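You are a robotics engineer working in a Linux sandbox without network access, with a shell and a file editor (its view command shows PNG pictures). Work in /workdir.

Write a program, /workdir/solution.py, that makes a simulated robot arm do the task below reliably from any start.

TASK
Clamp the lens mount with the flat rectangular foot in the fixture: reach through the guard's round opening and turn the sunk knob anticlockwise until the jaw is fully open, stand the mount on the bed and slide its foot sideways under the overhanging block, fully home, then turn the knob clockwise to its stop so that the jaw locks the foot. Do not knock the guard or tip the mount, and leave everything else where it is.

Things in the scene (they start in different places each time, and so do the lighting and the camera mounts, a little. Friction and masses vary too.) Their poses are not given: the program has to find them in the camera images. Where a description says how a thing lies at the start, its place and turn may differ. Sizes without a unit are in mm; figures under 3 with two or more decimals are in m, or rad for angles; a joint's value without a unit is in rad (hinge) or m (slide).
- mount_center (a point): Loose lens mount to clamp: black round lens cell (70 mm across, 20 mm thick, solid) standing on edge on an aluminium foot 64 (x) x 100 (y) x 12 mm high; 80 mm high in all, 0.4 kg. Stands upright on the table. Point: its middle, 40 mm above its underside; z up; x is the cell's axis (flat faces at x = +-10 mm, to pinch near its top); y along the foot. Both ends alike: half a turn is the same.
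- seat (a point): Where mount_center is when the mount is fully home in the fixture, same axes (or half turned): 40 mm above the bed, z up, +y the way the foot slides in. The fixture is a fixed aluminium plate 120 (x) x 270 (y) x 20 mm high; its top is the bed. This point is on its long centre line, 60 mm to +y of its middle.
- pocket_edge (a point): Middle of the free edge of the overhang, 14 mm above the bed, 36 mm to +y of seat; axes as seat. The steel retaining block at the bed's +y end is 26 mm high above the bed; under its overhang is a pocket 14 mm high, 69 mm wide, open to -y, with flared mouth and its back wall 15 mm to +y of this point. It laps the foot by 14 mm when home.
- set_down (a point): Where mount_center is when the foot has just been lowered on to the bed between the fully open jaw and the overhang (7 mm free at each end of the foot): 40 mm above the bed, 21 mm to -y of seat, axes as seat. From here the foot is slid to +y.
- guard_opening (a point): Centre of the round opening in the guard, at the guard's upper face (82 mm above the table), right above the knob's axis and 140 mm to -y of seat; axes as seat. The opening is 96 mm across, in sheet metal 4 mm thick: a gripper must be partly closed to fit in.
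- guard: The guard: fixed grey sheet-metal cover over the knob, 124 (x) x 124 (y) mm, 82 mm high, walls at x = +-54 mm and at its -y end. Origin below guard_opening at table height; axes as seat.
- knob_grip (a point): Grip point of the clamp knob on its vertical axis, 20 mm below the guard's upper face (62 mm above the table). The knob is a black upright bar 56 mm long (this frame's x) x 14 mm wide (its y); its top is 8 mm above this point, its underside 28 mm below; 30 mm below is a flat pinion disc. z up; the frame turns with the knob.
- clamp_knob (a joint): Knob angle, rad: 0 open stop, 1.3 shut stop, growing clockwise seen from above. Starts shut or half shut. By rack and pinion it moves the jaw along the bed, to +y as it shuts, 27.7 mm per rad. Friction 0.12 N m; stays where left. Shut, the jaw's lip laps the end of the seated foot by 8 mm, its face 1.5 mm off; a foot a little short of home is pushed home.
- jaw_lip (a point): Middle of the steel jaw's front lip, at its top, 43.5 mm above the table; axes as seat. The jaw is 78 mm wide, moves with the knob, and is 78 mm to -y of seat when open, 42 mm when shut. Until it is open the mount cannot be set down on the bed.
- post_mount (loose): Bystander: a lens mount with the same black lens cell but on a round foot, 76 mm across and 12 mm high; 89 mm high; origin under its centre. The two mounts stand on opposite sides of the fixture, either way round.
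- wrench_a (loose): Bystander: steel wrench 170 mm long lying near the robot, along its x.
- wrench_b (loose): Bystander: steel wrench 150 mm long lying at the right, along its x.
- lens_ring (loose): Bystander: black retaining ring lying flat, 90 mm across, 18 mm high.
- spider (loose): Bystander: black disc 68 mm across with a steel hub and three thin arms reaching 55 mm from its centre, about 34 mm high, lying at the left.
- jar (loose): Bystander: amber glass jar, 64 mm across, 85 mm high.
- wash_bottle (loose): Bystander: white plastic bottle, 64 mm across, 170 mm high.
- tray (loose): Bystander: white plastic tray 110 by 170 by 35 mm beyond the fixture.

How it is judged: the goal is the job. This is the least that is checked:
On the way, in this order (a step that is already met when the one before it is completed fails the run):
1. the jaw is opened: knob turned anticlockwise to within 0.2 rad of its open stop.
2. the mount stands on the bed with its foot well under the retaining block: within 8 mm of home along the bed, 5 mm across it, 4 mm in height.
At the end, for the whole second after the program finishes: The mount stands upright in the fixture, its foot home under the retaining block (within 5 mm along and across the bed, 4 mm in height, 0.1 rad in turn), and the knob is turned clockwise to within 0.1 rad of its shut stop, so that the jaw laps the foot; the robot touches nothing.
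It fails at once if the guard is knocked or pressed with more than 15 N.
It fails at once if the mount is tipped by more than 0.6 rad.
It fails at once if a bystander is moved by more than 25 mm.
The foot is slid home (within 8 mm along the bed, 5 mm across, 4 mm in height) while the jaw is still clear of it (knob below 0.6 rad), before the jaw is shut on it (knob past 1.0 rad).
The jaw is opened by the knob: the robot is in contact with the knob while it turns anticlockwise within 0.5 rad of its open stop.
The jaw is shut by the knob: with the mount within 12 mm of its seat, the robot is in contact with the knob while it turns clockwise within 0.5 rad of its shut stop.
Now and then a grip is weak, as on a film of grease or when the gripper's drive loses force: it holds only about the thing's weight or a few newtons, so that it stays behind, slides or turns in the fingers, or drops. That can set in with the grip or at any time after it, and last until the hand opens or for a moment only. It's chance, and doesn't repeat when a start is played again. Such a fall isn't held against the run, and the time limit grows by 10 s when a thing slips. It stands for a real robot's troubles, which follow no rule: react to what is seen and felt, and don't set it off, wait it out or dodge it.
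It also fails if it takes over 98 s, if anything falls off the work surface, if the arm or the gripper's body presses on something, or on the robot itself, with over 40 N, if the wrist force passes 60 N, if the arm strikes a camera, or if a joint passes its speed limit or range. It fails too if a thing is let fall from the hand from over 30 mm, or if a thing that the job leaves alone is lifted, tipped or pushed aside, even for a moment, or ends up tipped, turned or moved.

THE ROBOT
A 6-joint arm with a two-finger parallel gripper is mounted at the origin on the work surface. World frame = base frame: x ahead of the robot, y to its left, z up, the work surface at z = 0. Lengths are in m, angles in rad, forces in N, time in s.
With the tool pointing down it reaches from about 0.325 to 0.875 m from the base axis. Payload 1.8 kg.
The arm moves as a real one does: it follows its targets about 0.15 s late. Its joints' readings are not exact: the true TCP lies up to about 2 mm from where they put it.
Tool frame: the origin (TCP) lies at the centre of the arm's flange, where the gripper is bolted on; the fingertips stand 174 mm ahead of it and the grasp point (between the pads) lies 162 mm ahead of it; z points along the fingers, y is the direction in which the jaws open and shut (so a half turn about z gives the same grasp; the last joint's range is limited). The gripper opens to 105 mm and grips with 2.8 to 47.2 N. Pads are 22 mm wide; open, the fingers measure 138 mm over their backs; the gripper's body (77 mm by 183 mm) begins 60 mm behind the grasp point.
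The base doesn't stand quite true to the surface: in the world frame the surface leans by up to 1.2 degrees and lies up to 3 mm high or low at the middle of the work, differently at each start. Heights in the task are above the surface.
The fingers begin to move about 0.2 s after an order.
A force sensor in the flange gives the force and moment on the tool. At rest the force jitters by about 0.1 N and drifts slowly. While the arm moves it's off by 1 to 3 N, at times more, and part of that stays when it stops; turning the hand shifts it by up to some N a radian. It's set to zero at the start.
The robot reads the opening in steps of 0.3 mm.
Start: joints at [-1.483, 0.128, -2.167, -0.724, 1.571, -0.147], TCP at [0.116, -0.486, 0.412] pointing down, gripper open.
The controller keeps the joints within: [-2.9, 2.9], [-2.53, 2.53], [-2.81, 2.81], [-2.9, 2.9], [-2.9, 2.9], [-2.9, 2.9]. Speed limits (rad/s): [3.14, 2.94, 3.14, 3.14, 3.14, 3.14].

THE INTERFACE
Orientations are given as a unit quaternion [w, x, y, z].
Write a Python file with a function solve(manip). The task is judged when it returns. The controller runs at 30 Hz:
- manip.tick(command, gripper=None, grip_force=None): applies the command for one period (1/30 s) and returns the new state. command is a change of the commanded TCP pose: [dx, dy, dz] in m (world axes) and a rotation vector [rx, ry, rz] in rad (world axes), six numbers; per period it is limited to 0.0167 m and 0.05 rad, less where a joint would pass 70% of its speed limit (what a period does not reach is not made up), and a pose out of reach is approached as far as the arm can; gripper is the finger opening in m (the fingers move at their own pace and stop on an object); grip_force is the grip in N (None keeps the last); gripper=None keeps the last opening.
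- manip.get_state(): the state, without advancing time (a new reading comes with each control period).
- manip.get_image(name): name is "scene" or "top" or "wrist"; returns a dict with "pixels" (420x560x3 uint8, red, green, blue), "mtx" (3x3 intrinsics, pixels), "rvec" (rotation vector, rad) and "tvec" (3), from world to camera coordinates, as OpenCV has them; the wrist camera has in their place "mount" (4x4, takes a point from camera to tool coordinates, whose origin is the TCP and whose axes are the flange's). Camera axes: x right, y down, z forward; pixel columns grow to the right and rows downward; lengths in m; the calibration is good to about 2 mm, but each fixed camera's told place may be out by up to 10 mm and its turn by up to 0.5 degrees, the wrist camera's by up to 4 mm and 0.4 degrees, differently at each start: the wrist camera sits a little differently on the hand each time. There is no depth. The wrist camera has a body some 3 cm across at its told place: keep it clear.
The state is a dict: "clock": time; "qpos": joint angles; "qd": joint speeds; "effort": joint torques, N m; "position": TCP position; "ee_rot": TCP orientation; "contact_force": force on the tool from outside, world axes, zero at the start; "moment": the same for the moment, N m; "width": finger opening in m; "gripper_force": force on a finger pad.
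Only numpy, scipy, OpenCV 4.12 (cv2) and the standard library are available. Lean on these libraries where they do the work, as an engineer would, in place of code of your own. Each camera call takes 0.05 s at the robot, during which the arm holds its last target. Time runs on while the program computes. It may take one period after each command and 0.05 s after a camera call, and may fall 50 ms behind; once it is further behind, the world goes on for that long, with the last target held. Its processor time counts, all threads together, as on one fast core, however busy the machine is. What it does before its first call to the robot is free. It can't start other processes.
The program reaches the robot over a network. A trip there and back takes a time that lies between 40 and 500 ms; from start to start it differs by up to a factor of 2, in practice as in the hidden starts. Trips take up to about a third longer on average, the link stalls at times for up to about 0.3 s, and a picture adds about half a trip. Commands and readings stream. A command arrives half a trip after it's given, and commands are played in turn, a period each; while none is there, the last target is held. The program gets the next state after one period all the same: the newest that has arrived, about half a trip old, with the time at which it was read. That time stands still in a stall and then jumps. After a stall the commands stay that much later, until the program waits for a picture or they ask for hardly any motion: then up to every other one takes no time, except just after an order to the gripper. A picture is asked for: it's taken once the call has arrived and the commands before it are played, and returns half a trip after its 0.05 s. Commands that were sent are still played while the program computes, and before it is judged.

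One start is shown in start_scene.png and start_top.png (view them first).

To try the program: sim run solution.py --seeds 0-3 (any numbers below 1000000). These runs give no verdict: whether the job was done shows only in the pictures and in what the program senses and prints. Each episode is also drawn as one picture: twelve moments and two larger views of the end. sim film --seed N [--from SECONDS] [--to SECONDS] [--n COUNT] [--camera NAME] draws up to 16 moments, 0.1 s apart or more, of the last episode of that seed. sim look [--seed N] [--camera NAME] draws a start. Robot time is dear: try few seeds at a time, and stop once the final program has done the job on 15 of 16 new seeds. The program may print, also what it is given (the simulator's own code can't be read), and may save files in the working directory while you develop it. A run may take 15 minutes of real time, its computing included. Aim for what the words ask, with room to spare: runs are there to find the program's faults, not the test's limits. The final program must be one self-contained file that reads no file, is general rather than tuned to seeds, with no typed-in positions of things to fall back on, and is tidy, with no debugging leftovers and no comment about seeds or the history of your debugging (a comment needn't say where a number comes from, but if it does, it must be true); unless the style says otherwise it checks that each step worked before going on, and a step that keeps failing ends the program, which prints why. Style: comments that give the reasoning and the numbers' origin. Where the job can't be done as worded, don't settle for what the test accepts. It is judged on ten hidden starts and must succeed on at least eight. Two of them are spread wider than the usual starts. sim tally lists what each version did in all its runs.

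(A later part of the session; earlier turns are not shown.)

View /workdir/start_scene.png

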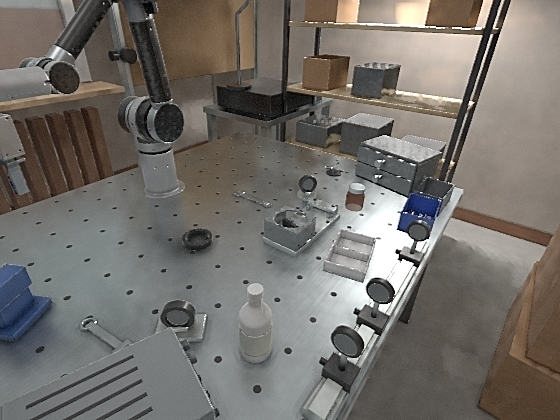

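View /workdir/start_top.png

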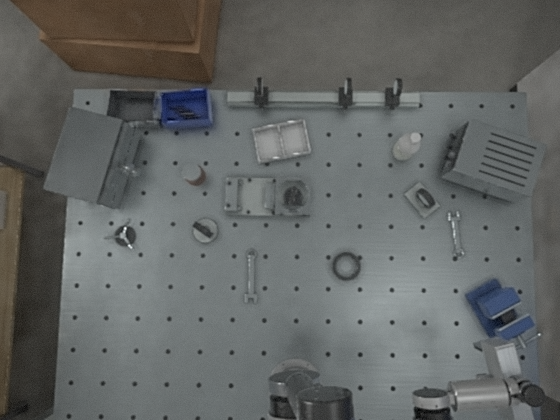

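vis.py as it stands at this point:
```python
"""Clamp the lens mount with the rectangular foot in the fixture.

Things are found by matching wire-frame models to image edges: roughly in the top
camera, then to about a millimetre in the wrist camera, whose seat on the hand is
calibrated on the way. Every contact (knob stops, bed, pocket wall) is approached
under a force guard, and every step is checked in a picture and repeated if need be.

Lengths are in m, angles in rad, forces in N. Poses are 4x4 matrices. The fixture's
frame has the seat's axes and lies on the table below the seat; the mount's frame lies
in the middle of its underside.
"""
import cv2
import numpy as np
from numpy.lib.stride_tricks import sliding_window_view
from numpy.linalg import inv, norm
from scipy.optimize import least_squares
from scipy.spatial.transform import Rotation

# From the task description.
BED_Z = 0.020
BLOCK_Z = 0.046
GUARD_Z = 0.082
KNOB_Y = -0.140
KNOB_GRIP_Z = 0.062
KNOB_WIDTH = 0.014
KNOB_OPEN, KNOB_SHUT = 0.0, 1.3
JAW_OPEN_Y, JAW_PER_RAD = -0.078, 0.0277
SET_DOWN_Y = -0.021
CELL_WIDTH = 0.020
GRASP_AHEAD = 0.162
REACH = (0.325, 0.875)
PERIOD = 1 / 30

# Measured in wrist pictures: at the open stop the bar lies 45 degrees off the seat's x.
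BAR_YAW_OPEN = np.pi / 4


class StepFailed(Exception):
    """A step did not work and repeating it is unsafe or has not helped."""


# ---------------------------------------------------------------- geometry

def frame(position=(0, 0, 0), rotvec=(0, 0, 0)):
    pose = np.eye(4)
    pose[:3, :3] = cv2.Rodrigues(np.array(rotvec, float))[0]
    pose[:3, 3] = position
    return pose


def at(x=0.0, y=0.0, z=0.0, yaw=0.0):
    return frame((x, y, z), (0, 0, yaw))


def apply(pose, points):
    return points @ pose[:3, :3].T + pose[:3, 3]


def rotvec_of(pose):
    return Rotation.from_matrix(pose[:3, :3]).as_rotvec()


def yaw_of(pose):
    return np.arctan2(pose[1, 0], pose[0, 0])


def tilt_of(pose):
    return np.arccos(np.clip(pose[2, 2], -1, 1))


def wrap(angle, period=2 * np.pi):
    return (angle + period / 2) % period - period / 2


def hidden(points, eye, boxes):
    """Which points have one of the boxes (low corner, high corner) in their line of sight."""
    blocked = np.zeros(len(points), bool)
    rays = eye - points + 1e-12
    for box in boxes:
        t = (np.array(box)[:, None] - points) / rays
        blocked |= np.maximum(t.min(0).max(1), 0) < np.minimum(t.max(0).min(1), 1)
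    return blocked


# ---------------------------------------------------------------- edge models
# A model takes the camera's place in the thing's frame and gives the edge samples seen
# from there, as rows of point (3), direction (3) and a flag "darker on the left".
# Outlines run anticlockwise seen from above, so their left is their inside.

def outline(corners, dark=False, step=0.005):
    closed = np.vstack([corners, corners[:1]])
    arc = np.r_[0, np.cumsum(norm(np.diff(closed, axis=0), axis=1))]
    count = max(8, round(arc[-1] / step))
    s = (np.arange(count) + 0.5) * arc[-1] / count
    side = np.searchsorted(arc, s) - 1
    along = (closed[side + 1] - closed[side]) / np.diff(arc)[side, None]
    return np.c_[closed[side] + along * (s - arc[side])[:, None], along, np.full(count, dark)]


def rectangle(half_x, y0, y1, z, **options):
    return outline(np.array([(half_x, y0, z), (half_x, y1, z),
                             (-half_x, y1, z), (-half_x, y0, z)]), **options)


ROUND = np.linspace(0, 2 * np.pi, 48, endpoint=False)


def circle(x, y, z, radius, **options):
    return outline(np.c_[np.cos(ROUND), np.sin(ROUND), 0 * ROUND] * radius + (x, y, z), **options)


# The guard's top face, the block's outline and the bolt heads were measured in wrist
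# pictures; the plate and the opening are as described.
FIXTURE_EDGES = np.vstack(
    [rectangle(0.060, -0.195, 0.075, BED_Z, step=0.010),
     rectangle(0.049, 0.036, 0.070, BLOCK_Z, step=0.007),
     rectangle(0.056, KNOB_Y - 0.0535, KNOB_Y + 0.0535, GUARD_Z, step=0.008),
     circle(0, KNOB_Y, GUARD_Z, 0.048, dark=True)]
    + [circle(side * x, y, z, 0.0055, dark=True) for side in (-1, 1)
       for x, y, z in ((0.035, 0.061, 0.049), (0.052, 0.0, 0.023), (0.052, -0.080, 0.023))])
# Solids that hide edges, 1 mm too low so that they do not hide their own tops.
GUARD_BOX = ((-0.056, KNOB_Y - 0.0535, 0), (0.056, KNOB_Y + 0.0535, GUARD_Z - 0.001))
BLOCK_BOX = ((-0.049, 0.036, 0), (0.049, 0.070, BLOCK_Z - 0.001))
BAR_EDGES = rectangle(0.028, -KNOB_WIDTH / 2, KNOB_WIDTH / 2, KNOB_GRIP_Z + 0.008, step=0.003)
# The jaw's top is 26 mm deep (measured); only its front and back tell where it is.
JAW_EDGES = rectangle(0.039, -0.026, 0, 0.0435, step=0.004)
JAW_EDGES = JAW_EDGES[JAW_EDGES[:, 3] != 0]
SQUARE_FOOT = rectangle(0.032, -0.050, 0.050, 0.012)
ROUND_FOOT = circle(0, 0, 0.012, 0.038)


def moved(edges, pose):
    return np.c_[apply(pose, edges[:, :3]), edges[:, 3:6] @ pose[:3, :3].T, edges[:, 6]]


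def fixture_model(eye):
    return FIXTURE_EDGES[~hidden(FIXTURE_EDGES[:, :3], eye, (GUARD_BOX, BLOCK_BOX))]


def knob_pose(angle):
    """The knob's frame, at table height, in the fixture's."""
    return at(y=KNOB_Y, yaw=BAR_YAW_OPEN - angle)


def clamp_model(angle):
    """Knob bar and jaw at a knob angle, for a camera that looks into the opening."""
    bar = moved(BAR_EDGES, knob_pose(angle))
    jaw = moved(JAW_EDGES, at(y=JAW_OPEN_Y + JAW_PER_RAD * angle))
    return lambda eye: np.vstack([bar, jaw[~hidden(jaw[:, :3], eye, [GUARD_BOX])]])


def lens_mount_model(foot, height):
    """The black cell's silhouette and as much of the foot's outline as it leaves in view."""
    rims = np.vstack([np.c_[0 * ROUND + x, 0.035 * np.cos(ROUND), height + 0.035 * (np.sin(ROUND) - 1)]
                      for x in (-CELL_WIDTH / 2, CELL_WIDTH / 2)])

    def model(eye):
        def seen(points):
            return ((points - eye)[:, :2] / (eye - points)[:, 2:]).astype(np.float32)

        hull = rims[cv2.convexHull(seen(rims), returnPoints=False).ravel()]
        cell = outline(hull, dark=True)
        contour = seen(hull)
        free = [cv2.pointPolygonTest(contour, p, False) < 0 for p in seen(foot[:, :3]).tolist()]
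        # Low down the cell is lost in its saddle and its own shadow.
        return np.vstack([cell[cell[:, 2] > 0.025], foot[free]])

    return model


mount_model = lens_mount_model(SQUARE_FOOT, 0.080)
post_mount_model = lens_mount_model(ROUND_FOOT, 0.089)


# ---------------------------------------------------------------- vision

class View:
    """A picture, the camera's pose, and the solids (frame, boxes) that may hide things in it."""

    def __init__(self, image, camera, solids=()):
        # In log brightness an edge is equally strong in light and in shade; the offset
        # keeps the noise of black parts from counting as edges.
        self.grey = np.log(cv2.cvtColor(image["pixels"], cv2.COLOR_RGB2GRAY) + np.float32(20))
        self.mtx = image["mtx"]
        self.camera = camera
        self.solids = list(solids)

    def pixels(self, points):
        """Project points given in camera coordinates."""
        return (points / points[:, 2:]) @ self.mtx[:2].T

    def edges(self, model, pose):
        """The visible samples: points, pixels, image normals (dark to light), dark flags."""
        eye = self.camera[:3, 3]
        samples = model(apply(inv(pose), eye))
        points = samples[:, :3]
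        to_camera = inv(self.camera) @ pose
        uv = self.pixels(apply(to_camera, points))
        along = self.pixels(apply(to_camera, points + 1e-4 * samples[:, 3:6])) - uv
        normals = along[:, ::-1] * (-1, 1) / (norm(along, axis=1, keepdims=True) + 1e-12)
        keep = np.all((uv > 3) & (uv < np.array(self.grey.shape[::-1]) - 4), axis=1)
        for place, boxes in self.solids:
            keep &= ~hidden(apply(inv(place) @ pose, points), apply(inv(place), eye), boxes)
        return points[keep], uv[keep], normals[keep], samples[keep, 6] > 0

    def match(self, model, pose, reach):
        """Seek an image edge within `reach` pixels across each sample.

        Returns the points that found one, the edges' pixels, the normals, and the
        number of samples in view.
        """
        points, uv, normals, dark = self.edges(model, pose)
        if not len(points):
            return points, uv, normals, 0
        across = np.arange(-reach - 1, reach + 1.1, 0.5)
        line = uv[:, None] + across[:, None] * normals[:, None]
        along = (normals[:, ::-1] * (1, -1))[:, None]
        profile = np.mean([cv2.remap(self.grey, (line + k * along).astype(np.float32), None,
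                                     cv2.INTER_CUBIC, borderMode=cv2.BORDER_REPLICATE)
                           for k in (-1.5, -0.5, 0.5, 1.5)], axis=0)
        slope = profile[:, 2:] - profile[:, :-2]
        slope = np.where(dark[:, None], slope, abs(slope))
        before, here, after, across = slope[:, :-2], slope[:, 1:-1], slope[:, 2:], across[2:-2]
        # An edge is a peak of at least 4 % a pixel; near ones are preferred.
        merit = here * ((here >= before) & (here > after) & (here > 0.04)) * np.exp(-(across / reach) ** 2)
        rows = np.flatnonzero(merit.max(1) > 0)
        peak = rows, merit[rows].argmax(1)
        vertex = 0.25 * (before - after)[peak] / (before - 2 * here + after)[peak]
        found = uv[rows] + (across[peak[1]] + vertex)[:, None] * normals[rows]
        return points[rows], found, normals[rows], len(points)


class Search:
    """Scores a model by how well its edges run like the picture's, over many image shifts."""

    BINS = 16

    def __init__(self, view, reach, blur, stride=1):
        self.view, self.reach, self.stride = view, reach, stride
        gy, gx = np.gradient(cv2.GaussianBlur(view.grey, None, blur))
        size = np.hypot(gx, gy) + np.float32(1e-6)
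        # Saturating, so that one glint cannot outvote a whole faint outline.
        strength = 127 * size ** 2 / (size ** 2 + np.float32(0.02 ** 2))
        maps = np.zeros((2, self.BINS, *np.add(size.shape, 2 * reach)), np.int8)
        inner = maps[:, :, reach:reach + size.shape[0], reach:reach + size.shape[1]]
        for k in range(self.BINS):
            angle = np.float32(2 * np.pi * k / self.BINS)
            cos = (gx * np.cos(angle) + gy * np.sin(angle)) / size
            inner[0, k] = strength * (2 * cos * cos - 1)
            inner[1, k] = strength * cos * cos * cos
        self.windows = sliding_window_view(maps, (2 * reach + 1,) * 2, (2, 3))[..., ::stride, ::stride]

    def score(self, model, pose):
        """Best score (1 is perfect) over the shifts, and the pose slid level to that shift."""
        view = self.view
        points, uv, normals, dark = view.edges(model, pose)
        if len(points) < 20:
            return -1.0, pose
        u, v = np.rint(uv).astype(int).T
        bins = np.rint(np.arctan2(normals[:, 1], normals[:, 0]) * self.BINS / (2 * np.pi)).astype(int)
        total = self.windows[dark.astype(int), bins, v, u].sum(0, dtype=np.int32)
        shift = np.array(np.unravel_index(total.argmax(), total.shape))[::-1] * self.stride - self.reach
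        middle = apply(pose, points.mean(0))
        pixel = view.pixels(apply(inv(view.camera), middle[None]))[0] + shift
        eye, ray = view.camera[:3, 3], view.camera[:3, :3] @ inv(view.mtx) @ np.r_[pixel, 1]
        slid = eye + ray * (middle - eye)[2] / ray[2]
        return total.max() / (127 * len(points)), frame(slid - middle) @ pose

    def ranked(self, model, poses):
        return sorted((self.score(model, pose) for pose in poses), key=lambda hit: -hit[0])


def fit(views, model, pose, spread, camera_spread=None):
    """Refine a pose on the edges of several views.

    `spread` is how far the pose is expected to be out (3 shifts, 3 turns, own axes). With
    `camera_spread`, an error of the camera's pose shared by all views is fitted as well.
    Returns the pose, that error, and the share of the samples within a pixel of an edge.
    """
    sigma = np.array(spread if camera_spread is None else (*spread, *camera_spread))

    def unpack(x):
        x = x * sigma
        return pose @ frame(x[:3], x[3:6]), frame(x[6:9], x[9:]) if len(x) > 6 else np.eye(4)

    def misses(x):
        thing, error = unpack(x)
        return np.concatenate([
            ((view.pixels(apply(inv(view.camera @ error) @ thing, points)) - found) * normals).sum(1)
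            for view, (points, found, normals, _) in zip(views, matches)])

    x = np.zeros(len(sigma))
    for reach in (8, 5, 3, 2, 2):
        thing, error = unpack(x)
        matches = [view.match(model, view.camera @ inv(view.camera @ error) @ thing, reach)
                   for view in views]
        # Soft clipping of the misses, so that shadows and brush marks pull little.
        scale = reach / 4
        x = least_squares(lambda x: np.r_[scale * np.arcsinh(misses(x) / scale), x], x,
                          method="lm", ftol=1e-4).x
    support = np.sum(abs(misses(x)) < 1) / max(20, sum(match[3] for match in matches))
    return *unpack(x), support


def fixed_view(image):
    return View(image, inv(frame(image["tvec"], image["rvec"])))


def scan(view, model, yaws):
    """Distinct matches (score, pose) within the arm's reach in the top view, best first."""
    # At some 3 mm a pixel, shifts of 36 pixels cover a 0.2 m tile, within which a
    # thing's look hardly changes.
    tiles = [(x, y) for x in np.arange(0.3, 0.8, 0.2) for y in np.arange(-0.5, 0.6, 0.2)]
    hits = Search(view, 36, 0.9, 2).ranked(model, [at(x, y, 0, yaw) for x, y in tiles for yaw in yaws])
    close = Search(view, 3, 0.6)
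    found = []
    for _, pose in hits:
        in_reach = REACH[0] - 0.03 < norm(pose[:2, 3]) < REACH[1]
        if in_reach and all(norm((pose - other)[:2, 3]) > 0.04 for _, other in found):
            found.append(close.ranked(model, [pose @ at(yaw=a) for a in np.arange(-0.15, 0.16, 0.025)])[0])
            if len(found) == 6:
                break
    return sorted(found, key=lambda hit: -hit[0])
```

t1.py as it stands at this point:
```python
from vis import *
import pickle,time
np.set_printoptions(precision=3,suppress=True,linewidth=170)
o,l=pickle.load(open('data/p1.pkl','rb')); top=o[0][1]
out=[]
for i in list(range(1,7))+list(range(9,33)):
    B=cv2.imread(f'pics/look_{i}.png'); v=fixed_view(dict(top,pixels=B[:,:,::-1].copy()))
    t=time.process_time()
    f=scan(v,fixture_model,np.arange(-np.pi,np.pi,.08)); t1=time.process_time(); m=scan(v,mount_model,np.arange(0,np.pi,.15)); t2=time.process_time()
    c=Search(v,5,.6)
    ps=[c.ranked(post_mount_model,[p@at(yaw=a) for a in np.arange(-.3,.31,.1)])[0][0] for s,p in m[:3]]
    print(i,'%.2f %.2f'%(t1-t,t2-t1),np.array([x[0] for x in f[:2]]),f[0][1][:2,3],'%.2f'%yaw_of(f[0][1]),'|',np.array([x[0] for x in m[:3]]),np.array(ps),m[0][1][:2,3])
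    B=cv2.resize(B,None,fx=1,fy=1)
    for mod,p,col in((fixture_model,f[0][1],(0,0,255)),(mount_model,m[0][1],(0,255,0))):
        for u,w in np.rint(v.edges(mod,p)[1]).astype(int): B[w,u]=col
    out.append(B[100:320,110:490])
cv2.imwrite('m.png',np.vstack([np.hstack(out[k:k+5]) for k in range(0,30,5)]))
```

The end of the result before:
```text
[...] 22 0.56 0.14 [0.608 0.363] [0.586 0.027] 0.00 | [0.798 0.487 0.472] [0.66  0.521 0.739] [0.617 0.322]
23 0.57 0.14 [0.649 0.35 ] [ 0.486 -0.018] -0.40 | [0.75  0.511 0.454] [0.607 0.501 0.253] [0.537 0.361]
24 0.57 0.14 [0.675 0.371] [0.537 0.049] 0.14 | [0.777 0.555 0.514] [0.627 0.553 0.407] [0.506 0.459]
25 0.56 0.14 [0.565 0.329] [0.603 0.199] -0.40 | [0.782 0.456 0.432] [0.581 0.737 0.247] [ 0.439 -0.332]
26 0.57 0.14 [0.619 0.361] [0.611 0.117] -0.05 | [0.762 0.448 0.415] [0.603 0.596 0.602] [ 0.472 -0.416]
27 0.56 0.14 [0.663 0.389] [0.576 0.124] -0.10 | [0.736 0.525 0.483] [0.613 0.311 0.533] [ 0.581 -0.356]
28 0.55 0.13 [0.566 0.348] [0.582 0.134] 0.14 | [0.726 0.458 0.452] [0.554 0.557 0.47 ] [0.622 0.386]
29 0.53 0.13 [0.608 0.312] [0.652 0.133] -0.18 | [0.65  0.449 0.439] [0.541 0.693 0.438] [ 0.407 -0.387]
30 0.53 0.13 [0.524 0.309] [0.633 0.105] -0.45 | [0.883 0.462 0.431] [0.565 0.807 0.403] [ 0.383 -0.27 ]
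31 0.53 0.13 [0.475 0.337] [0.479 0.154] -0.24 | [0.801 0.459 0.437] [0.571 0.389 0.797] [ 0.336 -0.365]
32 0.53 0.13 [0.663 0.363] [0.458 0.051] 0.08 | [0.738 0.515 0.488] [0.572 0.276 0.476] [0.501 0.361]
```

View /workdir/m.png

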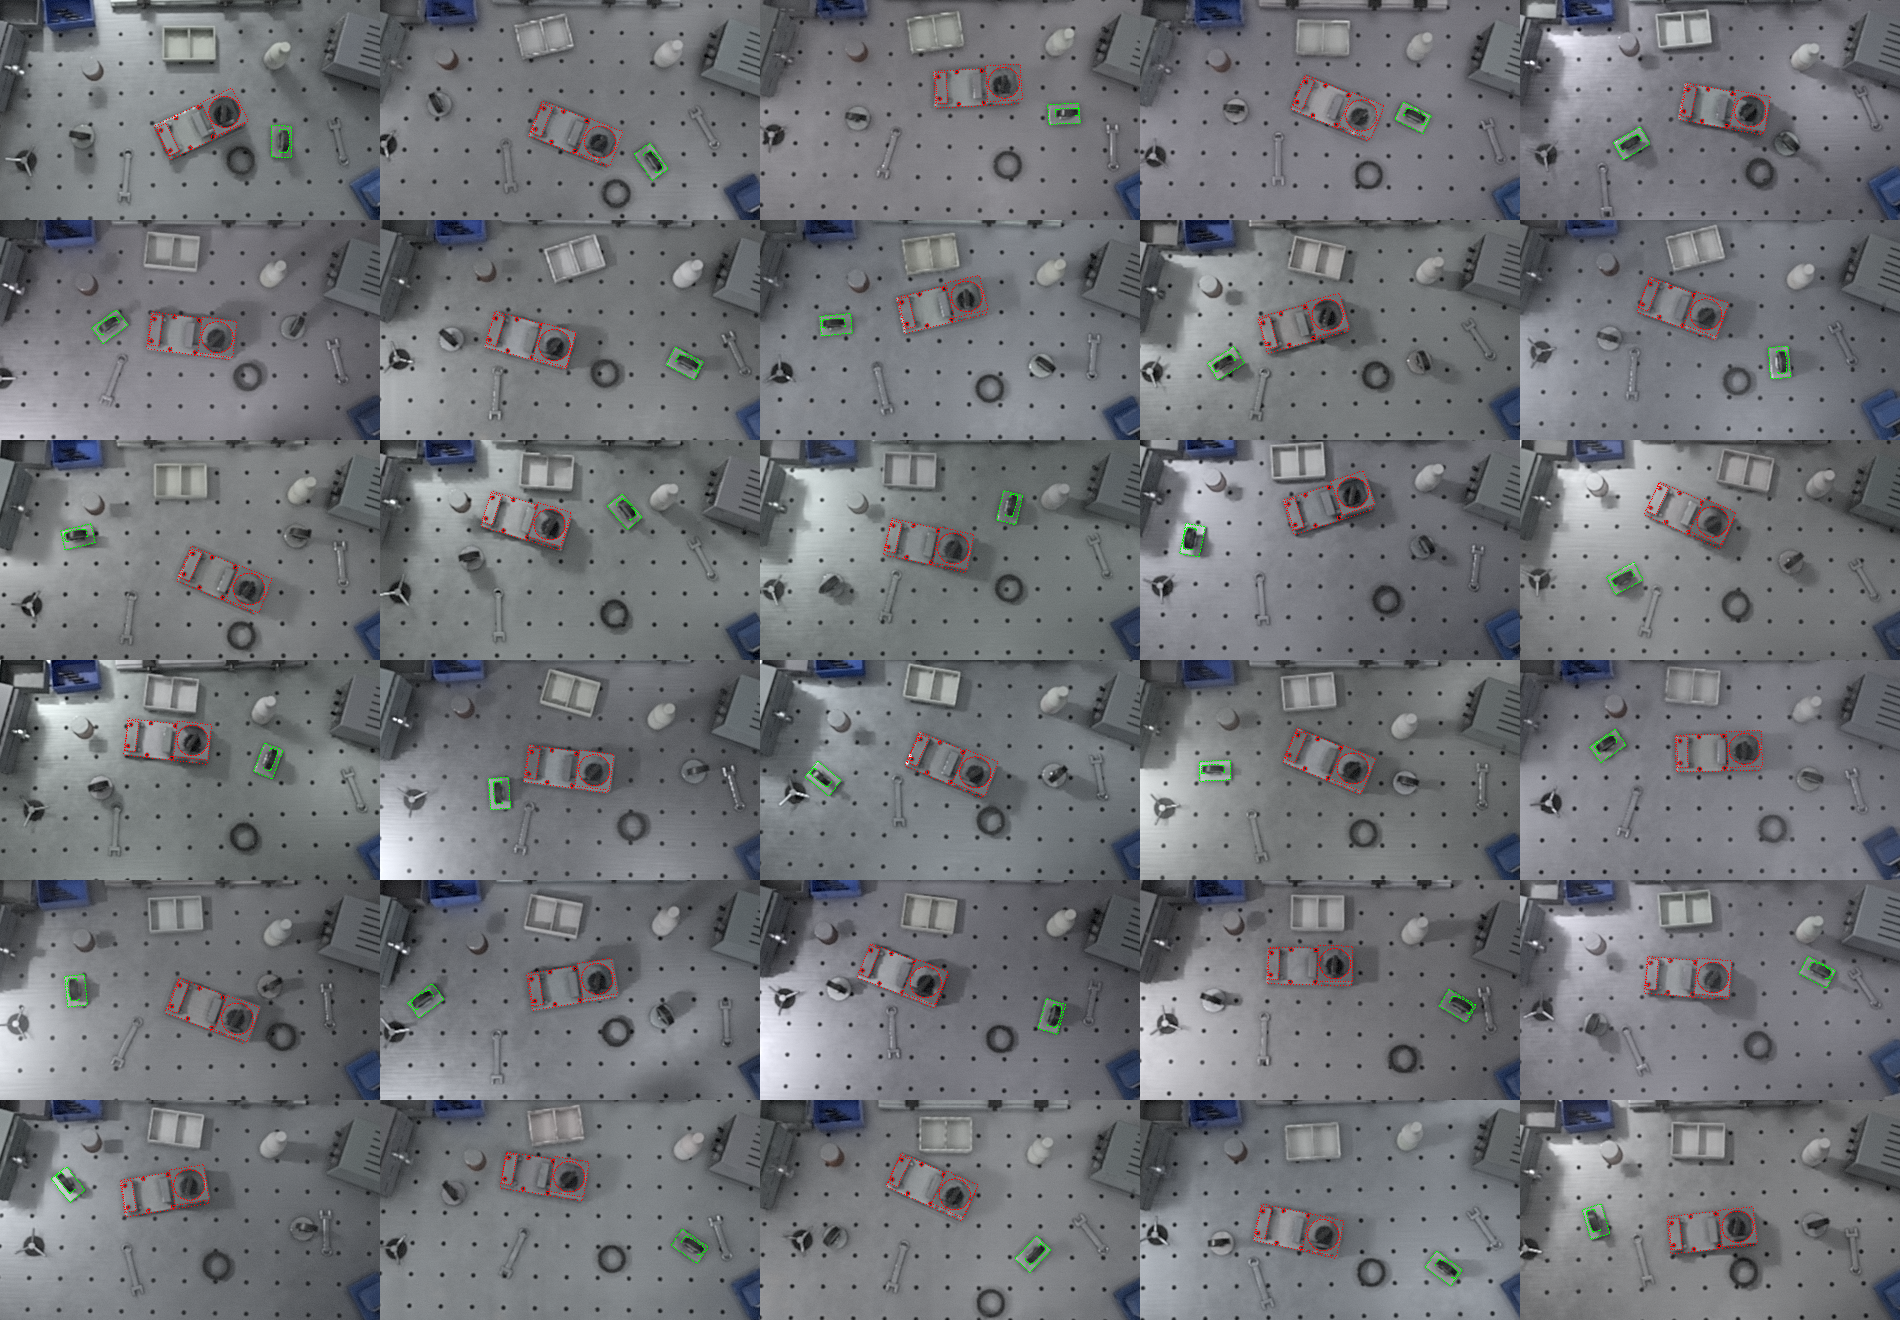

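```bash
cd /workdir; python3 - <<'E'
s=open('vis.py').read()
a=s.index('def lens_mount_model'); b=s.index('# ---------------------------------------------------------------- vision')
s=s[:a]+'''def seen_from(eye, points):
    return ((points - eye)[:, :2] / (eye - points)[:, 2:]).astype(np.float32)


def silhouette(eye, points):
    """The corners of a convex solid's outline, anticlockwise."""
    return points[cv2.convexHull(seen_from(eye, points), returnPoints=False).ravel()]


def lens_mount_model(foot, height):
    """The black cell's silhouette and as much of the foot's outline as it leaves in view."""
    rims = np.vstack([0.035 * np.roll(RING, 1, axis=1) + (x, 0, height - 0.035)
                      for x in (-CELL_WIDTH / 2, CELL_WIDTH / 2)])

    def model(eye):
        corners = silhouette(eye, rims)
        cell, contour = outline(corners, dark=True), seen_from(eye, corners)
        free = [cv2.pointPolygonTest(contour, p, False) < 0 for p in seen_from(eye, foot[:, :3]).tolist()]
        # Low down the cell is lost in its saddle and its own shadow.
        return np.vstack([cell[cell[:, 2] > 0.025], foot[free]])

    return model


mount_model = lens_mount_model(SQUARE_FOOT, 0.080)
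post_mount_model = lens_mount_model(ROUND_FOOT, 0.089)


def bottle_model(eye):
    """Lighter than the table, hence the reversed outline. Shoulder and cap as in the pictures."""
    rings = [RING * radius + (0, 0, z) for radius, z in ((0.032, 0), (0.032, 0.110), (0.014, 0.170))]
    return outline(silhouette(eye, np.vstack(rings))[::-1], dark=True)


def jar_model(eye):
    """The amber wall: darker than the table outside it and than the lid inside it."""
    base, lid = circle(0, 0, 0, 0.032, dark=True), circle(0, 0, 0.078, 0.032)
    near = base[:, :2] @ eye[:2] > 0
    lid[near, 3:] = np.c_[-lid[near, 3:6], np.ones(near.sum())]
    return np.vstack([base[near], lid])


'''+s[b:]
a=s.index('ROUND = '); b=s.index("# The guard's top face")
s=s[:a]+'''RING = np.array([(np.cos(a), np.sin(a), 0) for a in np.linspace(0, 2 * np.pi, 48, endpoint=False)])


def circle(x, y, z, radius, **options):
    return outline(RING * radius + (x, y, z), **options)


'''+s[b:]
open('vis.py','w').write(s)
E
cat > t2.py <<'E'
from vis import *
import pickle,time
np.set_printoptions(precision=3,suppress=True,linewidth=170)
o,l=pickle.load(open('data/p1.pkl','rb')); top=o[0][1]
out=[]
for i in list(range(1,7))+list(range(9,33)):
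    B=cv2.imread(f'pics/look_{i}.png'); v=fixed_view(dict(top,pixels=B[:,:,::-1].copy()))
    print(i,end=' ')
    for mod,y,col in ((post_mount_model,np.arange(0,np.pi,.15),(0,0,255)),(jar_model,[0],(0,255,0)),(bottle_model,[0],(255,0,0))):
        f=scan(v,mod,y); print(np.array([x[0] for x in f[:2]]),f[0][1][:2,3],end=' | ')
        for u,w in np.rint(v.edges(mod,f[0][1])[1]).astype(int): B[w,u]=col
    print()
    out.append(B[100:320,110:490])
cv2.imwrite('m.png',np.vstack([np.hstack(out[k:k+5]) for k in range(0,30,5)]))
np.set_printoptions(precision=4)
D={x[0]:x for x in o}
def wv(n,E=np.eye(4)):
    _,im,s=D[n]; T=frame(s['position'],Rotation.from_quat(s['ee_rot'],scalar_first=True).as_rotvec()); w=s['width']/2
    return View(im,T@im['mount']@E,[(T,[((-.016,k*(w-.003),.06),(.016,k*(w+.022),.178)) for k in (1,-1)])])
v=fixed_view(top); F=scan(v,fixture_model,np.arange(-np.pi,np.pi,.08))[0][1]
sc,F=Search(wv('f0'),35,1.2).ranked(fixture_model,[F@at(yaw=a) for a in np.arange(-.1,.11,.02)])[0]; print(sc,F)
for names in (['f0','f1','f2','f3','f4','f5'],['f4','f0','f2'],['f4','f3','f2'],['f0','f3','f2'],['f0','f3','f4']):
    t=time.process_time(); P,E,su=fit([wv(n) for n in names],fixture_model,F,(.01,.01,.004,.012,.012,.03),(.002,)*3+(.004,)*3)
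    print(names,P[:3,3],P[:2,2],round(yaw_of(P),4),E[:3,3],rotvec_of(E),su,time.process_time()-t)
    if len(names)==6: P0,E0=P,E
out=[]
def draw(n,items):
    v=wv(n,E0);B=cv2.resize(D[n][1]['pixels'][:,:,::-1],None,fx=1.5,fy=1.5)
    for mod,p in items:
        for u in v.edges(mod,p)[1]: cv2.circle(B,tuple(np.rint((u+.5)*1.5-.5).astype(int)),1,(0,0,255),-1)
    out.append(B)
S=Search(wv('f3',E0),1,.8); A=np.arange(-.1,1.41,.02); sc=np.array([S.score(clamp_model(a),P0)[0] for a in A]); print(A[sc.argmax()],sc.round(2))
for n in('f3','f2'): draw(n,[(fixture_model,P0),(clamp_model(A[sc.argmax()]),P0)])
M=scan(v,mount_model,np.arange(0,np.pi,.15))[0][1]
for n in ('m0','m1'):
    sc,M1=Search(wv(n,E0),35,1.2).ranked(mount_model,[M@at(yaw=a) for a in np.arange(-.2,.21,.04)])[0]
    M2,_,su=fit([wv(n,E0)],mount_model,M1,(.01,.01,.005,.05,.05,.05)); r=inv(P0)@M2; print(sc,su,r[:3,3],r[:2,2],yaw_of(r)); draw(n,[(mount_model,M2)])
cv2.imwrite('m2.png',np.vstack([np.hstack(out[:2]),np.hstack(out[2:])]))
E
python3 t2.py
```

View /workdir/m.png

View /workdir/m2.png

```text
1 [0.694 0.573] [0.453 0.341] | [0.639 0.582] [ 0.363 -0.155] | [0.76  0.685] [0.724 0.023] | 
2 [0.763 0.666] [0.56  0.415] | [0.677 0.631] [ 0.269 -0.139] | [0.861 0.621] [ 0.7   -0.322] | 
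3 [0.781 0.661] [0.509 0.29 ] | [0.805 0.577] [ 0.351 -0.176] | [0.811 0.659] [ 0.734 -0.358] | 
4 [0.798 0.688] [0.538 0.297] | [0.723 0.591] [ 0.324 -0.116] | [0.778 0.664] [ 0.722 -0.295] | 
5 [0.635 0.62 ] [ 0.419 -0.249] | [0.691 0.584] [ 0.327 -0.15 ] | [0.805 0.798] [ 0.69  -0.312] | 
6 [0.747 0.616] [ 0.531 -0.339] | [0.74  0.629] [ 0.379 -0.177] | [0.846 0.763] [ 0.701 -0.275] | 
9 [0.818 0.659] [0.508 0.376] | [0.644 0.587] [ 0.384 -0.109] | [0.912 0.58 ] [ 0.695 -0.381] | 
10 [0.718 0.644] [ 0.411 -0.299] | [0.77  0.643] [ 0.34 -0.12] | [0.78  0.613] [ 0.703 -0.328] | 
11 [0.625 0.616] [ 0.37  -0.171] | [0.63  0.576] [ 0.379 -0.143] | [0.841 0.71 ] [ 0.709 -0.329] | 
12 [0.78  0.665] [0.51  0.316] | [0.641 0.633] [0.746 0.316] | [0.861 0.694] [ 0.691 -0.296] | 
13 [0.596 0.588] [0.581 0.322] | [0.775 0.591] [ 0.259 -0.151] | [0.83  0.558] [ 0.708 -0.363] | 
14 [0.674 0.566] [ 0.65  -0.186] | [0.7   0.542] [ 0.324 -0.135] | [0.831 0.804] [0.763 0.01 ] | 
15 [0.589 0.583] [0.425 0.373] | [0.779 0.548] [ 0.399 -0.18 ] | [0.838 0.829] [0.771 0.064] | 
16 [0.665 0.629] [0.575 0.431] | [0.733 0.555] [ 0.363 -0.173] | [0.835 0.739] [0.8   0.034] | 
17 [0.682 0.62 ] [ 0.488 -0.268] | [0.618 0.499] [ 0.353 -0.077] | [0.784 0.773] [ 0.727 -0.361] | 
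18 [0.724 0.634] [0.481 0.281] | [0.708 0.501] [ 0.314 -0.162] | [0.861 0.811] [ 0.753 -0.003] | 
19 [0.845 0.645] [ 0.517 -0.405] | [0.732 0.651] [ 0.348 -0.188] | [0.913 0.799] [ 0.69 -0.3 ] | 
20 [0.788 0.58 ] [ 0.506 -0.341] | [0.612 0.559] [ 0.364 -0.124] | [0.766 0.665] [ 0.741 -0.343] | 
21 [0.838 0.619] [ 0.485 -0.249] | [0.688 0.568] [ 0.331 -0.101] | [0.903 0.74 ] [ 0.66  -0.245] | 
22 [0.729 0.696] [ 0.496 -0.325] | [0.728 0.641] [ 0.342 -0.19 ] | [0.719 0.666] [ 0.712 -0.316] | 
23 [0.735 0.633] [ 0.536 -0.264] | [0.71  0.643] [ 0.374 -0.282] | [0.865 0.792] [ 0.703 -0.288] | 
24 [0.784 0.65 ] [ 0.44 -0.3 ] | [0.738 0.643] [ 0.39 -0.14] | [0.89  0.771] [ 0.738 -0.314] | 
25 [0.74  0.666] [0.543 0.351] | [0.749 0.615] [ 0.37  -0.152] | [0.867 0.792] [ 0.731 -0.361] | 
26 [0.658 0.658] [0.505 0.367] | [0.786 0.64 ] [ 0.311 -0.22 ] | [0.885 0.695] [ 0.707 -0.278] | 
27 [0.677 0.597] [0.428 0.363] | [0.693 0.519] [ 0.351 -0.148] | [0.824 0.757] [ 0.712 -0.326] | 
28 [0.744 0.627] [ 0.464 -0.368] | [0.657 0.583] [ 0.35 -0.08] | [0.79  0.778] [ 0.729 -0.276] | 
29 [0.711 0.617] [0.594 0.37 ] | [0.787 0.64 ] [ 0.37  -0.127] | [0.798 0.614] [ 0.721 -0.385] | 
30 [0.799 0.611] [0.451 0.363] | [0.728 0.578] [0.711 0.367] | [0.657 0.539] [ 0.71  -0.294] | 
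31 [0.833 0.578] [0.431 0.341] | [0.749 0.636] [ 0.33  -0.123] | [0.814 0.691] [ 0.755 -0.265] | 
32 [0.693 0.618] [ 0.477 -0.343] | [0.696 0.598] [ 0.331 -0.101] | [0.789 0.763] [ 0.734 -0.028] | 
0.6908000136346593 [[ 0.9178 -0.3971  0.      0.4631]
 [ 0.3971  0.9178  0.     -0.0006]
 [ 0.      0.      1.      0.    ]
 [ 0.      0.      0.      1.    ]]
['f0', 'f1', 'f2', 'f3', 'f4', 'f5'] [ 0.4638 -0.0006 -0.0007] [0.0165 0.0041] 0.4041 [ 0.0005 -0.0011 -0.0003] [0.0018 0.0005 0.0024] 0.7113676731793961 0.0730297369999997
['f4', 'f0', 'f2'] [ 0.4637 -0.0005 -0.0002] [0.0169 0.0039] 0.4078 [ 0.0011 -0.0015 -0.0005] [ 0.0001 -0.001  -0.0003] 0.7851373182552503 0.04321950100000027
['f4', 'f3', 'f2'] [ 0.4634 -0.0006 -0.0005] [0.0216 0.0044] 0.4058 [ 0.0001 -0.0007 -0.0003] [0.0033 0.002  0.0012] 0.7426470588235294 0.043274940999999956
['f0', 'f3', 'f2'] [ 0.4638 -0.0008 -0.0005] [0.0153 0.0051] 0.4042 [-0.     -0.001  -0.0004] [0.001  0.0023 0.0037] 0.7798319327731092 0.04148229599999986
['f0', 'f3', 'f4'] [ 0.4638 -0.0004 -0.0002] [0.0207 0.0017] 0.4051 [ 0.0005 -0.0019 -0.0006] [-0.0006  0.0003  0.0015] 0.7595628415300546 0.04330579999999973
1.2000000000000002 [-0.07 -0.09 -0.13 -0.07 -0.12 -0.04 -0.04  0.03  0.09  0.02  0.01 -0.06  0.    0.01  0.03  0.06  0.11  0.15  0.23  0.28  0.23  0.25  0.1  -0.02 -0.04 -0.    0.01  0.05
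  0.01  0.01  0.03 -0.01  0.02 -0.01 -0.01  0.21  0.14  0.18  0.15  0.15  0.12  0.1   0.06  0.07  0.09  0.09  0.08  0.09  0.08  0.05  0.06  0.05  0.11  0.08  0.18  0.28
  0.32  0.33  0.2   0.39  0.38  0.42  0.48  0.47  0.5   0.51  0.43  0.45  0.43  0.33  0.29  0.37  0.32  0.28  0.22  0.24]
0.849106602059358 0.9903846153846154 [-0.1559 -0.2768 -0.0055] [-0.0048  0.0044] 1.1031530757216186
0.6021549937836718 0.9134615384615384 [-0.1564 -0.2769 -0.0047] [-0.0117 -0.002 ] 1.1025867627209607
```

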